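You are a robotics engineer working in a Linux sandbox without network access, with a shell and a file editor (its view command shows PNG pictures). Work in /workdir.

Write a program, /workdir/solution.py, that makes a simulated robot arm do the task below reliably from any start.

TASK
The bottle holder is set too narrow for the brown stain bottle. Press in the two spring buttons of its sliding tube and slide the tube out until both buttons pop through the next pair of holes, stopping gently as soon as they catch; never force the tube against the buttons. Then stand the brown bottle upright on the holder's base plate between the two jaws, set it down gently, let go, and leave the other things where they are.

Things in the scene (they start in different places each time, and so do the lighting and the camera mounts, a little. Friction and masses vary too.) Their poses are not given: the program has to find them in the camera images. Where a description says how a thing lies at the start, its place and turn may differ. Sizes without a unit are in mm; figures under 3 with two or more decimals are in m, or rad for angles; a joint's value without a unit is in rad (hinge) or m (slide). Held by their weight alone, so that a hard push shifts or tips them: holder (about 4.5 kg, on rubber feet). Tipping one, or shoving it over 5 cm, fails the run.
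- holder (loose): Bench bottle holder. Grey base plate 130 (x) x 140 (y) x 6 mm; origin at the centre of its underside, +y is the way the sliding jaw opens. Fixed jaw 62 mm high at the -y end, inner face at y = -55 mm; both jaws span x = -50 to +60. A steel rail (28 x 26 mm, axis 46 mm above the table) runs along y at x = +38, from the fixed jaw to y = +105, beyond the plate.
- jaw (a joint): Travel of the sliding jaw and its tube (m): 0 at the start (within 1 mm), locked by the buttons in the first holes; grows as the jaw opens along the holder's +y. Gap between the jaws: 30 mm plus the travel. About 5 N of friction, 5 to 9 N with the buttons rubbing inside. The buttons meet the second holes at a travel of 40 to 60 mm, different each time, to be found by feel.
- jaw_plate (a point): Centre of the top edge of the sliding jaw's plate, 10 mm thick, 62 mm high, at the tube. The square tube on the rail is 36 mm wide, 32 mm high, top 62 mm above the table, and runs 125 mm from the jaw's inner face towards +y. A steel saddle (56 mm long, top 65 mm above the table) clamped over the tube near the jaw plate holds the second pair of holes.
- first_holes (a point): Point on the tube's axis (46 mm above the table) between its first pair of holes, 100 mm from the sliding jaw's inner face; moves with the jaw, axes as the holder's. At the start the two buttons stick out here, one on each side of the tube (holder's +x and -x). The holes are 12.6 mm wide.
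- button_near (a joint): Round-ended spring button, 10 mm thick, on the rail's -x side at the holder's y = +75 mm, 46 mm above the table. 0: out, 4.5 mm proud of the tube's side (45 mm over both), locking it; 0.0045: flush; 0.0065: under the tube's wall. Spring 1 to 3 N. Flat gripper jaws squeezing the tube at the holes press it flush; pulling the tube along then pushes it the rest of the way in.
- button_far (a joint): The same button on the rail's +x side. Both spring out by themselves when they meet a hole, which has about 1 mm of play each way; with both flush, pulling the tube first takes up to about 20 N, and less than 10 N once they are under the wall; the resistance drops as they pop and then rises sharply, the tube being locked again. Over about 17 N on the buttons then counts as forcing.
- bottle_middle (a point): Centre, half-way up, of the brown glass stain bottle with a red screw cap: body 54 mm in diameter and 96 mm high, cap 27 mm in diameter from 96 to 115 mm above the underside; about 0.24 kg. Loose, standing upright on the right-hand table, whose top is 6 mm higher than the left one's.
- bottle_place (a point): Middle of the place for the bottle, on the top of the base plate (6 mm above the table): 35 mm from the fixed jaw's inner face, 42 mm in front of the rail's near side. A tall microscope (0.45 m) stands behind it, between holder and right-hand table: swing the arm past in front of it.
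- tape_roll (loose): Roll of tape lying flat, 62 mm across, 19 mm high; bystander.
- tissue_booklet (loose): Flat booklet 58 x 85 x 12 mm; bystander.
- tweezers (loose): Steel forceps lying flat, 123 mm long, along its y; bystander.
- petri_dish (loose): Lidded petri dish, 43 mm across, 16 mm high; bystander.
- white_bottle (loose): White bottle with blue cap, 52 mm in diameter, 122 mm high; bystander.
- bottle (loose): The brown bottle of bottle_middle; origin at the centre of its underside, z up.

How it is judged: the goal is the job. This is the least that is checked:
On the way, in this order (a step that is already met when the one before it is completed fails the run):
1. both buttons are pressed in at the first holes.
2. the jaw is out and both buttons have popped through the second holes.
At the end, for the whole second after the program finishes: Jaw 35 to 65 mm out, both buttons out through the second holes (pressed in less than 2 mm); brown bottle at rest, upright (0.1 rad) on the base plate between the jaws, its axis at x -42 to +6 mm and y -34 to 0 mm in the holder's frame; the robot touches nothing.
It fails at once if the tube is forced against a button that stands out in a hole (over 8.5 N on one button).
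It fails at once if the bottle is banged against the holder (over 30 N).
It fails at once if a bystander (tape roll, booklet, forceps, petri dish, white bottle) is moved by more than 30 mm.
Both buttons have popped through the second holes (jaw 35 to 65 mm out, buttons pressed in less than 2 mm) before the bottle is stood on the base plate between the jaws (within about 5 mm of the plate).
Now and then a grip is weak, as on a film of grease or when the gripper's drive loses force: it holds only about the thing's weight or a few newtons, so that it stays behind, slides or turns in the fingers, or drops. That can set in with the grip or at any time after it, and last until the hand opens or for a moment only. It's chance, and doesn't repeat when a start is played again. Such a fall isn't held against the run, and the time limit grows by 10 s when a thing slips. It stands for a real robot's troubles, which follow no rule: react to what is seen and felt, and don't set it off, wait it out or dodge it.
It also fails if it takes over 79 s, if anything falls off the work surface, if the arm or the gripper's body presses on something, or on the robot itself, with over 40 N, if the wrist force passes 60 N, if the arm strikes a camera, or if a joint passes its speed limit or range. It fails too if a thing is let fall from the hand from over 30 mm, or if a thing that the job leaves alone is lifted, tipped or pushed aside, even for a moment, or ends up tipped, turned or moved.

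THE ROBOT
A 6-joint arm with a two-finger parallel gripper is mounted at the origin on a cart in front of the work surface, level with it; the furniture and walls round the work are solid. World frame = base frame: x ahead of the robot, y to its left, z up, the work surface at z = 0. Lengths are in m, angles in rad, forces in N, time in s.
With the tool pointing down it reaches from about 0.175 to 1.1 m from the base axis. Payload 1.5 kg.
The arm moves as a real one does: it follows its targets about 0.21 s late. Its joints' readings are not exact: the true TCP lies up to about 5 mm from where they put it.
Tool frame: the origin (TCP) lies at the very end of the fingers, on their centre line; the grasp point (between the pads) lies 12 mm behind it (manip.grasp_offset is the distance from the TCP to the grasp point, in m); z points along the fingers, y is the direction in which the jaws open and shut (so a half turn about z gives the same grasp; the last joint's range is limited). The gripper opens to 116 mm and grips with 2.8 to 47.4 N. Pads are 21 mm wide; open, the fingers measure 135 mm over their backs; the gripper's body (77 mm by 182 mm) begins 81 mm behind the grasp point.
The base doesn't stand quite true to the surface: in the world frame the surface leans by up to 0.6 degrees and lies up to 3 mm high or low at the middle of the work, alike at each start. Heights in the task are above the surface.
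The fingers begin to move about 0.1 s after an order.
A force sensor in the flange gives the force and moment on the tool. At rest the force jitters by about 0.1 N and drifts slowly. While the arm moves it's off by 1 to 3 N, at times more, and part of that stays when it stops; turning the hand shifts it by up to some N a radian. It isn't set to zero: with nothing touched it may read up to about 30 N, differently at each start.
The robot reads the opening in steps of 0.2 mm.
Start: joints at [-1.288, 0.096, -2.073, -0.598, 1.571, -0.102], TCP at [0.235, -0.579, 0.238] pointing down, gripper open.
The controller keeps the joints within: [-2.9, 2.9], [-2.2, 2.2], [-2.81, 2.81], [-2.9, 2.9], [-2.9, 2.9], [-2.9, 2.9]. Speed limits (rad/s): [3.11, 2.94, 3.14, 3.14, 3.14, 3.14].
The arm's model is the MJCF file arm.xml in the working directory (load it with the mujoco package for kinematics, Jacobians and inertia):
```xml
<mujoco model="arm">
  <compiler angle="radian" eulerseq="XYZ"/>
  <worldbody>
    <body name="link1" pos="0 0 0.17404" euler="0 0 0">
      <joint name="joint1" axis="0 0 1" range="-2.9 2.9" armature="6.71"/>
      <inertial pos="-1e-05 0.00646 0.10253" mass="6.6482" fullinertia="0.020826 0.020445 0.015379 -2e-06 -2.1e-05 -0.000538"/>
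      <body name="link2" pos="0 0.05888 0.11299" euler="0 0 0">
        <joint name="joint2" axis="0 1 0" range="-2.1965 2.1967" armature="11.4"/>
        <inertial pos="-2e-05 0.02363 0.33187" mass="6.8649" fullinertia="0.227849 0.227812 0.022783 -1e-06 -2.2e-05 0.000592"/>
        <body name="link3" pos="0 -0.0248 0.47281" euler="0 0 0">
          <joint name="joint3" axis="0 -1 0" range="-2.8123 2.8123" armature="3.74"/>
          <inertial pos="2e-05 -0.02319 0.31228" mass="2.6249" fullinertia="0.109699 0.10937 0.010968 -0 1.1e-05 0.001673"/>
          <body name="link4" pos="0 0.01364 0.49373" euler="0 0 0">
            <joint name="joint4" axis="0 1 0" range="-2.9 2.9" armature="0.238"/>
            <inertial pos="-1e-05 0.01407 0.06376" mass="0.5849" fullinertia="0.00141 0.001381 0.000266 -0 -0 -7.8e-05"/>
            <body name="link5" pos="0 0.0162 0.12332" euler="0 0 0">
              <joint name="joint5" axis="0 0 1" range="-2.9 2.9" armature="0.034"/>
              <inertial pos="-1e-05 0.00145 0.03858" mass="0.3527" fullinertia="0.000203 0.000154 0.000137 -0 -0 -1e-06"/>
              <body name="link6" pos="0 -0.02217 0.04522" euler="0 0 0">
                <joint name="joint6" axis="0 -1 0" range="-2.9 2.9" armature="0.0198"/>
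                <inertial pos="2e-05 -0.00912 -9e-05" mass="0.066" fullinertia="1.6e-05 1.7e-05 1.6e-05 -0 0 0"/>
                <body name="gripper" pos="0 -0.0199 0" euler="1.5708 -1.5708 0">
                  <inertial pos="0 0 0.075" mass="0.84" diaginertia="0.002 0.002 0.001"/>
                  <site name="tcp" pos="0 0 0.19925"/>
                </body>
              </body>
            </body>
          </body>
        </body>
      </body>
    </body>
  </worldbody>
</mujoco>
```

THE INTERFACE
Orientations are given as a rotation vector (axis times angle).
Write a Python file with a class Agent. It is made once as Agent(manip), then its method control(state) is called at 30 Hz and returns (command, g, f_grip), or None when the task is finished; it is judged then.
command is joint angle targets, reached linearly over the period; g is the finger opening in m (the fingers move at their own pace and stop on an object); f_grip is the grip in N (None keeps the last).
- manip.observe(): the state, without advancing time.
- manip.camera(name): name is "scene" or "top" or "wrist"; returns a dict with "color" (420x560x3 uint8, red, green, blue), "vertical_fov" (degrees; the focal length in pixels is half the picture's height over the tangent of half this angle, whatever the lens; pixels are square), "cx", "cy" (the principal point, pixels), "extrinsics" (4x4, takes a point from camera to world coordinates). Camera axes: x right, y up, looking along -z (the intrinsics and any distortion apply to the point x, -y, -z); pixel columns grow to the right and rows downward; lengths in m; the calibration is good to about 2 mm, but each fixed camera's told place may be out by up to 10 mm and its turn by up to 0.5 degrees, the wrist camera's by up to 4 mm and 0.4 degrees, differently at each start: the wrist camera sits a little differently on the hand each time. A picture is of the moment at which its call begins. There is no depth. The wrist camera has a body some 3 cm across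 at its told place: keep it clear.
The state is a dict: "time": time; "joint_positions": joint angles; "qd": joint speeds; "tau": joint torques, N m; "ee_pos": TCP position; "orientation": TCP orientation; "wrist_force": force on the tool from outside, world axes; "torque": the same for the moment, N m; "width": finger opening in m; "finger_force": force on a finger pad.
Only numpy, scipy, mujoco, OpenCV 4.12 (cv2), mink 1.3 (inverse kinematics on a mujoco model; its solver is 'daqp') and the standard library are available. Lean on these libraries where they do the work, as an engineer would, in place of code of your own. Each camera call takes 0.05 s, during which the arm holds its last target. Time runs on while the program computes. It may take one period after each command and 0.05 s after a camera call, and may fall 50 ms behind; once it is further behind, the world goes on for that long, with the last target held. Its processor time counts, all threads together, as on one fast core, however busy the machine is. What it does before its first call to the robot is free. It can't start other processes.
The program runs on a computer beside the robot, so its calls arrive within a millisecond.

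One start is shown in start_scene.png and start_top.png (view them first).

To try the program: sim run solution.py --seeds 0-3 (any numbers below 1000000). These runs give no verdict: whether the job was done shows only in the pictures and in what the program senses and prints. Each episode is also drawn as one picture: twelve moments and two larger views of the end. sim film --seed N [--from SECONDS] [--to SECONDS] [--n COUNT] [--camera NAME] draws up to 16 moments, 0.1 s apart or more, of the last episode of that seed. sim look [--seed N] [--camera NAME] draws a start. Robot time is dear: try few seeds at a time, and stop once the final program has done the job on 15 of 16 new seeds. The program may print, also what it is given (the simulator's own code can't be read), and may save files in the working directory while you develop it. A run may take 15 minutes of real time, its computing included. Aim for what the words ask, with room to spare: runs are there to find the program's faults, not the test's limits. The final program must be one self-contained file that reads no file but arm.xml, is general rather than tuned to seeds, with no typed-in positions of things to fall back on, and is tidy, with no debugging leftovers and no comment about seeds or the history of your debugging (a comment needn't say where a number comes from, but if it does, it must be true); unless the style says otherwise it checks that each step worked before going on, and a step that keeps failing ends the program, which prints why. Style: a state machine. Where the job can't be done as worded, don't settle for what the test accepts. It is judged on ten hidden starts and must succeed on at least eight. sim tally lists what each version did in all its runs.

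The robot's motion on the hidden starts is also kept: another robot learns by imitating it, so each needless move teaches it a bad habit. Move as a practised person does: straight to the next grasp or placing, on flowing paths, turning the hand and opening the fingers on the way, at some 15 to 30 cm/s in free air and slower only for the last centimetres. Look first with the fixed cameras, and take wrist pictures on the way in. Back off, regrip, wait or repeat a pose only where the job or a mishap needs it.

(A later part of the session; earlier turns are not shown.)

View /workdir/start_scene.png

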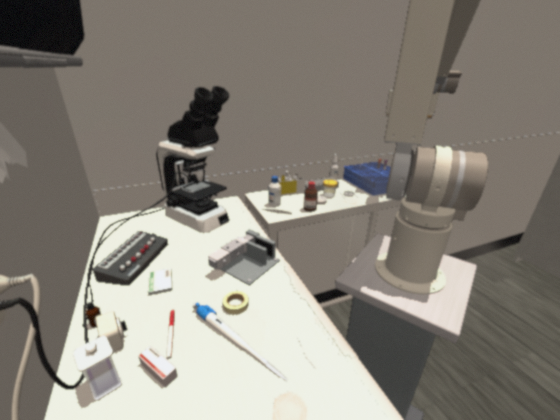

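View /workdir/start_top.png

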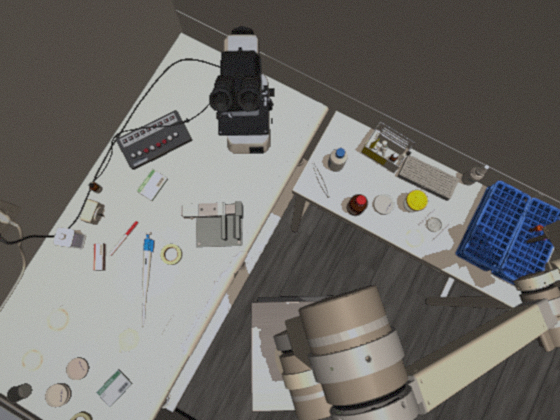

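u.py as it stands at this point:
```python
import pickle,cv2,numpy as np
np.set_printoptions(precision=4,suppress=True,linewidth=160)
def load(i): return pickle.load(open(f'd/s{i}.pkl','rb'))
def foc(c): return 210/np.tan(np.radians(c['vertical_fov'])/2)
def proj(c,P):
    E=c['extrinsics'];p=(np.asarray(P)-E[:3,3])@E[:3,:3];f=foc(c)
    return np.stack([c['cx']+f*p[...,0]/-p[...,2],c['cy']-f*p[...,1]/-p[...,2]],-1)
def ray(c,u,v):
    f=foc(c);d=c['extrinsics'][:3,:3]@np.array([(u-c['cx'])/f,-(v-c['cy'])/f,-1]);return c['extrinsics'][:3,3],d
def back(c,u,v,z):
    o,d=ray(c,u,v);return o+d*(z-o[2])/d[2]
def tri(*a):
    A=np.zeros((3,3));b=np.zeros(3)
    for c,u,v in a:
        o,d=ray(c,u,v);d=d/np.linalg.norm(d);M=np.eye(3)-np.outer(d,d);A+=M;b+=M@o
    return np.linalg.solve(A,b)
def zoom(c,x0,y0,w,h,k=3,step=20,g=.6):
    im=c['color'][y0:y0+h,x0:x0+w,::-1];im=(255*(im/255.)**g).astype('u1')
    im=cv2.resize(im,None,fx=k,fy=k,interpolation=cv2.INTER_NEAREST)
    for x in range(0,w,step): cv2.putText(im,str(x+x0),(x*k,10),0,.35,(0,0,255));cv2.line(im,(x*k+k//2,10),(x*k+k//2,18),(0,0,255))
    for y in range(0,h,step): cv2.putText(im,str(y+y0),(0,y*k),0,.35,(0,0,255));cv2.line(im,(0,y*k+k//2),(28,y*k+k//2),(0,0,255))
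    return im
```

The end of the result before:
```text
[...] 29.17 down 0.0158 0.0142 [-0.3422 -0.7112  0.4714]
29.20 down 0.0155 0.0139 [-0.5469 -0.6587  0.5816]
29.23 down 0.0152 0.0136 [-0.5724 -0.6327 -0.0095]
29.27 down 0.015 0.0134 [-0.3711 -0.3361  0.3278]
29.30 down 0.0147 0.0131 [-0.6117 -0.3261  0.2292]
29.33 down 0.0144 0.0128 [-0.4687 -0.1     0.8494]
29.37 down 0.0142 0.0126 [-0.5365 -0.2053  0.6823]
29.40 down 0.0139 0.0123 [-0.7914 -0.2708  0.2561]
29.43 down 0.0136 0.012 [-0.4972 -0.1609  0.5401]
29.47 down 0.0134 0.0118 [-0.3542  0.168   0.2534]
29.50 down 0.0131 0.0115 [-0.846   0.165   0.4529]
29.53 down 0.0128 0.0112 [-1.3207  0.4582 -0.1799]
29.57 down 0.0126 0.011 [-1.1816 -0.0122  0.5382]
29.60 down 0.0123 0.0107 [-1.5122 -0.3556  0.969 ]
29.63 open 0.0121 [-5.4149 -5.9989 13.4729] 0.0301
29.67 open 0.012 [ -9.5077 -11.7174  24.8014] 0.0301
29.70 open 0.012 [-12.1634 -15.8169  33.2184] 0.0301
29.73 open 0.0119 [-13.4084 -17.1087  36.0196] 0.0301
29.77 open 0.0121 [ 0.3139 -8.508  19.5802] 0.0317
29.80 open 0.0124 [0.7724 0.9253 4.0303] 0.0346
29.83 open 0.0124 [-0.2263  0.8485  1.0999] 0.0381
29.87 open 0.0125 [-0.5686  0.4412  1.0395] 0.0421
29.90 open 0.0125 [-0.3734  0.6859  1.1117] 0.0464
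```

```bash
cd /workdir; python - <<'E'
from u import *
r=pickle.load(open('d/run0.pkl','rb'))
for st,p,o,g,c in r['log']:
    if 15.9<st['time']<18.4 or 4.9<st['time']<6.2: print(f"{st['time']:.2f}",st['ee_pos'],(st['ee_pos']-p[:3])*1e3,st['wrist_force'].round(1),round(st['width'],4),round(st['finger_force'],1))
print(sorted([round(l[4],3) for l in r['log']])[-12:])
ims=[c['color'][:,:,::-1] for c in r['pics']][2:]+[np.zeros((420,560,3),'u1')]*3
cv2.imwrite('d/a.png',np.vstack([np.hstack(ims[r*4:r*4+4]) for r in range(4)]))
E
sim film --seed 0 --from 16.6 --to 19 --n 12
```

View /workdir/d/a.png

```text
4.93 [0.4069 0.3673 0.063 ] [ 0.2919 -0.1913 17.8075] [ 7.3  3.7 -8.1] 0.07 0.0
4.97 [0.4069 0.3673 0.0601] [ 0.2114 -0.2218 16.7148] [ 6.7  2.4 -7.6] 0.07 0.0
5.00 [0.4068 0.3673 0.0574] [ 0.1464 -0.241  15.4193] [ 7.   2.2 -8.3] 0.07 0.0
5.03 [0.4068 0.3673 0.0547] [ 0.09   -0.2547 13.9254] [ 7.6  2.3 -7.9] 0.07 0.0
5.07 [0.4067 0.3673 0.0522] [ 0.0345 -0.2622 12.2724] [ 7.1  2.  -9. ] 0.07 0.0
5.10 [0.4067 0.3673 0.0498] [-0.027  -0.2711 10.5148] [ 5.6  2.8 -8.8] 0.07 0.0
5.13 [0.4066 0.3673 0.0476] [-0.0962 -0.2906  8.7263] [ 6.   2.2 -9.1] 0.07 0.0
5.17 [0.4065 0.3673 0.0457] [-0.1707 -0.3107  6.9919] [ 5.9  1.1 -8.2] 0.07 0.0
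5.20 [0.4065 0.3673 0.044 ] [-0.2411 -0.3293  5.3949] [ 6.6  1.9 -8.7] 0.07 0.0
5.23 [0.4064 0.3673 0.0425] [-0.2998 -0.3456  4.0015] [ 7.3  2.3 -8.1] 0.07 0.0
5.27 [0.4064 0.3673 0.0414] [-0.338  -0.3471  2.8575] [ 7.3  1.9 -8. ] 0.07 0.0
5.30 [0.4064 0.3673 0.0405] [-0.3551 -0.3361  1.9759] [ 7.5  2.9 -8.9] 0.07 0.0
5.33 [0.4064 0.3673 0.0399] [-0.3487 -0.3122  1.3415] [ 6.7  3.  -9. ] 0.07 0.0
5.37 [0.4064 0.3673 0.0394] [-0.3194 -0.2767  0.9175] [ 6.8  3.  -8. ] 0.07 0.0
5.45 [0.4065 0.3674 0.039 ] [-0.2068 -0.1622  0.4739] [ 6.7  2.5 -7.8] 0.0696 0.0
5.48 [0.4066 0.3675 0.039 ] [-0.1587 -0.1187  0.4329] [ 6.8  2.6 -8. ] 0.0671 0.0
5.52 [0.4066 0.3675 0.0389] [-0.1193 -0.0816  0.4196] [ 6.7  2.3 -7.9] 0.0638 0.0
5.55 [0.4066 0.3676 0.0389] [-0.0892 -0.0558  0.4123] [ 7.   2.5 -7.7] 0.06 0.0
5.58 [0.4066 0.3676 0.0389] [-0.0731 -0.041   0.3965] [ 6.8  2.5 -8.1] 0.0558 0.0
5.62 [0.4066 0.3676 0.0389] [-0.066  -0.034   0.3733] [ 6.6  2.6 -7.8] 0.0515 0.0
5.65 [0.4066 0.3676 0.0389] [-0.066  -0.0345  0.3387] [ 6.6  2.6 -7.9] 0.0473 0.0
5.68 [0.4067 0.3676 0.0389] [-0.0265 -0.0315  0.3239] [ 7.3  2.2 -7.8] 0.043 1.6
5.72 [0.4067 0.3676 0.0388] [-0.0241 -0.0324  0.2913] [ 7.4  1.8 -7.6] 0.0386 2.1
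5.75 [0.4069 0.3675 0.0389] [ 0.1632 -0.0729  0.3334] [10.2  0.8 -9.1] 0.0355 40.1
5.78 [0.4068 0.3675 0.0388] [ 0.1357 -0.0619  0.2991] [ 9.2  1.1 -7.7] 0.0355 40.0
5.82 [0.4068 0.3676 0.0388] [ 0.136  -0.0583  0.2798] [ 9.2  1.4 -6.8] 0.0355 40.0
5.85 [0.4068 0.3676 0.0388] [ 0.1376 -0.0576  0.2699] [ 9.1  1.2 -6.5] 0.0355 40.0
5.88 [0.4068 0.3676 0.0388] [ 0.1401 -0.0565  0.2669] [ 9.1  1.2 -6.2] 0.0355 40.0
5.92 [0.4068 0.3676 0.0388] [ 0.1386 -0.058   0.2621] [ 9.2  1.3 -6.1] 0.0355 40.0
5.95 [0.4068 0.3676 0.0388] [ 0.139  -0.0581  0.2566] [ 9.2  1.2 -5.9] 0.0355 40.0
5.98 [0.4069 0.3676 0.0388] [ 0.1426 -0.0549  0.2535] [ 8.9  1.2 -5.4] 0.0355 40.0
6.02 [0.4069 0.3676 0.0388] [ 0.1422 -0.0558  0.2455] [ 8.9  1.4 -5.2] 0.0355 40.0
6.05 [0.4069 0.3676 0.0388] [ 0.1431 -0.0548  0.2395] [ 8.9  1.1 -4.8] 0.0355 40.0
6.08 [0.4069 0.3676 0.0388] [ 0.1439 -0.0545  0.2345] [ 9.   1.3 -4.7] 0.0355 40.0
6.12 [0.4069 0.3676 0.0388] [ 0.1452 -0.0545  0.2286] [ 8.9  1.2 -4.5] 0.0355 40.0
6.15 [0.4069 0.3676 0.0388] [ 0.0491 -0.4425  0.2164] [ 9.1  1.1 -4.2] 0.0355 40.0
6.18 [0.4069 0.3676 0.0387] [-0.0442 -0.8316  0.203 ] [ 8.9  1.2 -3.8] 0.0355 40.0
15.92 [ 0.5018 -0.129   0.0914] [ 0.4717  0.0193 16.4103] [ 7.7  3.5 -8.8] 0.076 0.0
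15.95 [ 0.5017 -0.129   0.0887] [ 0.3887  0.0196 15.2111] [ 6.8  3.  -8. ] 0.076 0.0
15.98 [ 0.5016 -0.129   0.0861] [ 0.29    0.0276 13.7764] [ 6.8  3.1 -8.2] 0.076 0.0
16.02 [ 0.5015 -0.1289  0.0836] [ 0.1816  0.0424 12.1585] [ 6.5  2.2 -8.1] 0.076 0.0
16.05 [ 0.5014 -0.1289  0.0812] [ 0.0712  0.0606 10.4247] [ 6.5  2.1 -8. ] 0.076 0.0
16.08 [ 0.5013 -0.1289  0.0791] [-0.0393  0.0797  8.6551] [ 7.6  2.9 -8.3] 0.076 0.0
16.12 [ 0.5012 -0.1289  0.0771] [-0.1377  0.0994  6.9409] [ 6.8  2.7 -7.8] 0.076 0.0
16.15 [ 0.5011 -0.1289  0.0754] [-0.2183  0.1123  5.365 ] [ 7.1  2.6 -9. ] 0.076 0.0
16.18 [ 0.501  -0.1289  0.074 ] [-0.2724  0.1204  3.994 ] [ 7.2  2.1 -8.1] 0.076 0.0
16.22 [ 0.501  -0.1289  0.0729] [-0.2953  0.1188  2.8736] [ 6.7  2.6 -7.8] 0.076 0.0
16.25 [ 0.501  -0.1289  0.072 ] [-0.2865  0.1086  2.0147] [ 6.8  2.2 -7.4] 0.076 0.0
16.28 [ 0.5011 -0.1289  0.0714] [-0.2473  0.0923  1.401 ] [ 6.3  2.8 -8.1] 0.076 0.0
16.32 [ 0.5011 -0.1289  0.071 ] [-0.185   0.0648  0.997 ] [ 6.2  2.8 -7.7] 0.076 0.0
16.35 [ 0.5012 -0.129   0.0708] [-0.1029  0.0337  0.7582] [ 5.8  2.4 -7.4] 0.076 0.0
16.38 [ 0.5013 -0.129   0.0706] [-0.0128 -0.0014  0.6387] [ 5.9  2.5 -7.7] 0.076 0.0
16.42 [ 0.5014 -0.129   0.0706] [ 0.0718 -0.0325  0.5906] [ 6.   2.3 -7.9] 0.0745 0.0
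16.45 [ 0.5015 -0.1291  0.0706] [ 0.1438 -0.0623  0.5812] [ 6.3  2.7 -8. ] 0.0716 0.0
16.48 [ 0.5015 -0.1291  0.0706] [ 0.196  -0.0821  0.5814] [ 6.8  2.7 -8. ] 0.0678 0.0
16.52 [ 0.5015 -0.1291  0.0706] [ 0.23   -0.0959  0.5776] [ 6.6  2.9 -7.8] 0.0638 0.0
16.55 [ 0.5016 -0.1291  0.0706] [ 0.2449 -0.1026  0.5627] [ 6.7  3.1 -8. ] 0.0598 0.0
16.58 [ 0.5015 -0.1291  0.0705] [ 0.2406 -0.0995  0.5293] [ 6.8  2.9 -8. ] 0.0553 0.0
16.62 [ 0.5016 -0.1291  0.0705] [ 0.2505 -0.116   0.5103] [ 6.6  2.9 -6.7] 0.0535 25.0
16.65 [ 0.5016 -0.1291  0.0705] [ 0.2662 -0.1245  0.5022] [ 5.8  3.4 -5.8] 0.0535 25.0
16.68 [ 0.5016 -0.1291  0.0705] [ 0.2816 -0.1301  0.4984] [ 5.5  3.4 -5.4] 0.0535 25.0
16.72 [ 0.5016 -0.1291  0.0705] [ 0.3    -0.1376  0.4992] [ 5.5  3.7 -4.9] 0.0535 25.0
16.75 [ 0.5016 -0.1291  0.0705] [ 0.316  -0.1441  0.497 ] [ 5.3  3.6 -4.5] 0.0535 25.0
16.78 [ 0.5016 -0.1291  0.0705] [ 0.3303 -0.1482  0.4697] [ 6.2  3.1 -5.9] 0.0535 25.0
16.87 [ 0.5016 -0.1291  0.0704] [ 0.306  -0.1349  0.2557] [ 7.5  2.8 -7.1] 0.0537 10.1
16.90 [ 0.5016 -0.1291  0.0703] [ 0.2849 -0.1274 -0.0518] [ 7.9  2.6 -7. ] 0.0537 9.9
16.93 [ 0.5016 -0.1291  0.0703] [ 0.2614 -0.1184 -0.6112] [ 7.7  2.3 -7.2] 0.0537 9.9
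16.97 [ 0.5016 -0.1291  0.0702] [ 0.2558 -0.1154 -1.516 ] [ 7.4  2.2 -7.4] 0.0537 9.9
17.00 [ 0.5016 -0.1291  0.0702] [ 0.2487 -0.1127 -2.8739] [ 7.5  2.2 -7.3] 0.0537 9.9
17.03 [ 0.5016 -0.1291  0.0702] [ 0.2472 -0.1131 -4.784 ] [ 7.5  2.3 -7.3] 0.0537 9.9
17.07 [ 0.5016 -0.1291  0.0702] [ 0.2481 -0.1141 -7.3008] [ 7.5  2.2 -7.4] 0.0537 9.9
17.10 [ 0.5016 -0.1291  0.0702] [  0.2487  -0.1134 -10.4489] [ 7.6  2.5 -7.3] 0.0537 9.9
17.13 [ 0.5016 -0.1291  0.0702] [  0.2463  -0.1126 -14.2054] [ 7.7  2.3 -7.6] 0.0537 9.9
17.17 [ 0.5014 -0.1291  0.0704] [  0.1034  -0.0611 -18.3986] [ 7.3  2.4 -9.3] 0.0537 9.9
17.20 [ 0.5009 -0.1289  0.0707] [ -0.4243   0.1451 -22.8268] [  7.3   2.2 -10.2] 0.0537 9.9
17.23 [ 0.5002 -0.1286  0.0716] [ -1.104    0.3983 -27.0654] [ 7.3  1.8 -9.6] 0.0537 9.9
17.27 [ 0.4996 -0.1283  0.0733] [ -1.6643   0.5325 -30.7418] [  7.3   2.  -10.1] 0.0537 9.9
17.30 [ 0.4991 -0.1282  0.0758] [ -1.9859   0.4052 -33.6462] [  6.2   3.1 -10. ] 0.0537 9.9
17.33 [ 0.4988 -0.128   0.079 ] [ -2.1114  -0.0928 -35.7501] [  7.5   2.4 -10.6] 0.0537 9.9
17.37 [ 0.4983 -0.1278  0.0828] [ -2.0446  -1.1014 -37.0758] [  7.5   1.9 -10.3] 0.0537 9.9
17.40 [ 0.4979 -0.1277  0.0869] [ -1.7551  -2.7688 -37.7104] [  6.2   2.6 -10. ] 0.0537 9.9
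17.43 [ 0.4973 -0.1274  0.0912] [ -1.2556  -5.2123 -37.7391] [  6.6   2.1 -10.6] 0.0537 9.9
17.47 [ 0.4965 -0.1271  0.0956] [ -0.5053  -8.5289 -37.1839] [  7.7   2.  -10.3] 0.0535 9.9
17.50 [ 0.4958 -0.1268  0.1001] [  0.6205 -12.8103 -35.9987] [  6.9   2.9 -10.1] 0.0535 9.9
17.53 [ 0.4951 -0.1266  0.1049] [  2.276  -18.1204 -34.1044] [  6.6   3.  -11.3] 0.0506 0.1
17.62 [ 0.494  -0.1249  0.1171] [  3.8074 -22.8648 -24.2284] [ 7.   3.  -8.8] 0.0341 0.0
17.65 [ 0.4939 -0.1235  0.1219] [  6.703  -28.7311 -21.5297] [ 6.7  3.  -8.9] 0.0321 0.0
17.68 [ 0.494  -0.1219  0.1261] [ 10.033  -35.0251 -18.9385] [ 5.7  3.3 -8. ] 0.031 0.0
17.72 [ 0.4942 -0.12    0.1301] [ 13.6282 -41.3694 -16.4362] [ 5.2  3.2 -8.5] 0.0306 0.0
17.75 [ 0.4943 -0.1173  0.1338] [ 17.2342 -47.3284 -14.0035] [ 6.9  2.  -8.1] 0.0303 0.0
17.78 [ 0.4937 -0.1136  0.1371] [ 20.2967 -52.4483 -11.9562] [ 7.1  1.6 -7. ] 0.0301 0.0
17.82 [ 0.4924 -0.1088  0.1398] [ 22.6059 -56.5375 -10.4088] [ 7.5  1.4 -7.8] 0.0301 0.0
17.85 [ 0.4903 -0.103   0.1421] [ 24.19   -59.6099  -9.3374] [ 8.1  2.8 -8.7] 0.0301 0.0
17.88 [ 0.4877 -0.0963  0.144 ] [ 25.2003 -61.8094  -8.6493] [ 8.2  2.6 -8.2] 0.0301 0.0
17.92 [ 0.4846 -0.089   0.1456] [ 25.8122 -63.3195  -8.2336] [ 7.7  3.8 -8. ] 0.0301 0.0
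17.95 [ 0.4813 -0.0811  0.147 ] [ 26.177  -64.3192  -7.9887] [ 6.6  4.3 -6.6] 0.0301 0.0
17.98 [ 0.4779 -0.0729  0.1483] [ 26.4049 -64.9614  -7.8428] [ 5.4  3.5 -7.7] 0.0301 0.0
18.02 [ 0.4744 -0.0644  0.1496] [ 26.5702 -65.3622  -7.7463] [ 5.7  2.9 -8.8] 0.0301 0.0
18.05 [ 0.4709 -0.0558  0.1509] [ 26.7112 -65.6036  -7.6724] [ 5.8  2.4 -7.8] 0.0301 0.0
18.08 [ 0.4674 -0.047   0.1521] [ 26.8465 -65.745   -7.608 ] [ 7.4  3.1 -8.1] 0.0301 0.0
18.12 [ 0.4639 -0.0382  0.1534] [ 26.9815 -65.822   -7.5477] [ 7.3  3.  -9. ] 0.0301 0.0
18.15 [ 0.4604 -0.0294  0.1546] [ 27.1117 -65.8558  -7.4881] [ 5.4  2.1 -9.1] 0.0301 0.0
18.18 [ 0.4569 -0.0205  0.1558] [ 27.2386 -65.8637  -7.4097] [ 5.4  0.9 -9.6] 0.0301 0.0
18.22 [ 0.4533 -0.0116  0.1571] [ 27.3564 -65.8563  -7.3019] [ 5.8  0.2 -8.5] 0.0301 0.0
18.25 [ 0.4498 -0.0028  0.1583] [ 27.468  -65.8411  -7.1349] [ 5.9  1.2 -9.5] 0.0301 0.0
18.28 [0.4462 0.0061 0.1595] [ 27.5722 -65.8239  -6.8926] [ 8.1  2.  -8.4] 0.0301 0.0
18.37 [0.4374 0.0283 0.1624] [ 22.395 -52.577  -4.79 ] [ 7.   2.5 -6.1] 0.0301 0.0
[0.01, 0.01, 0.01, 0.011, 0.011, 0.012, 0.012, 0.012, 0.014, 0.015, 0.04, 0.143]
picture: /workdir/pics/part_0_0.png
```

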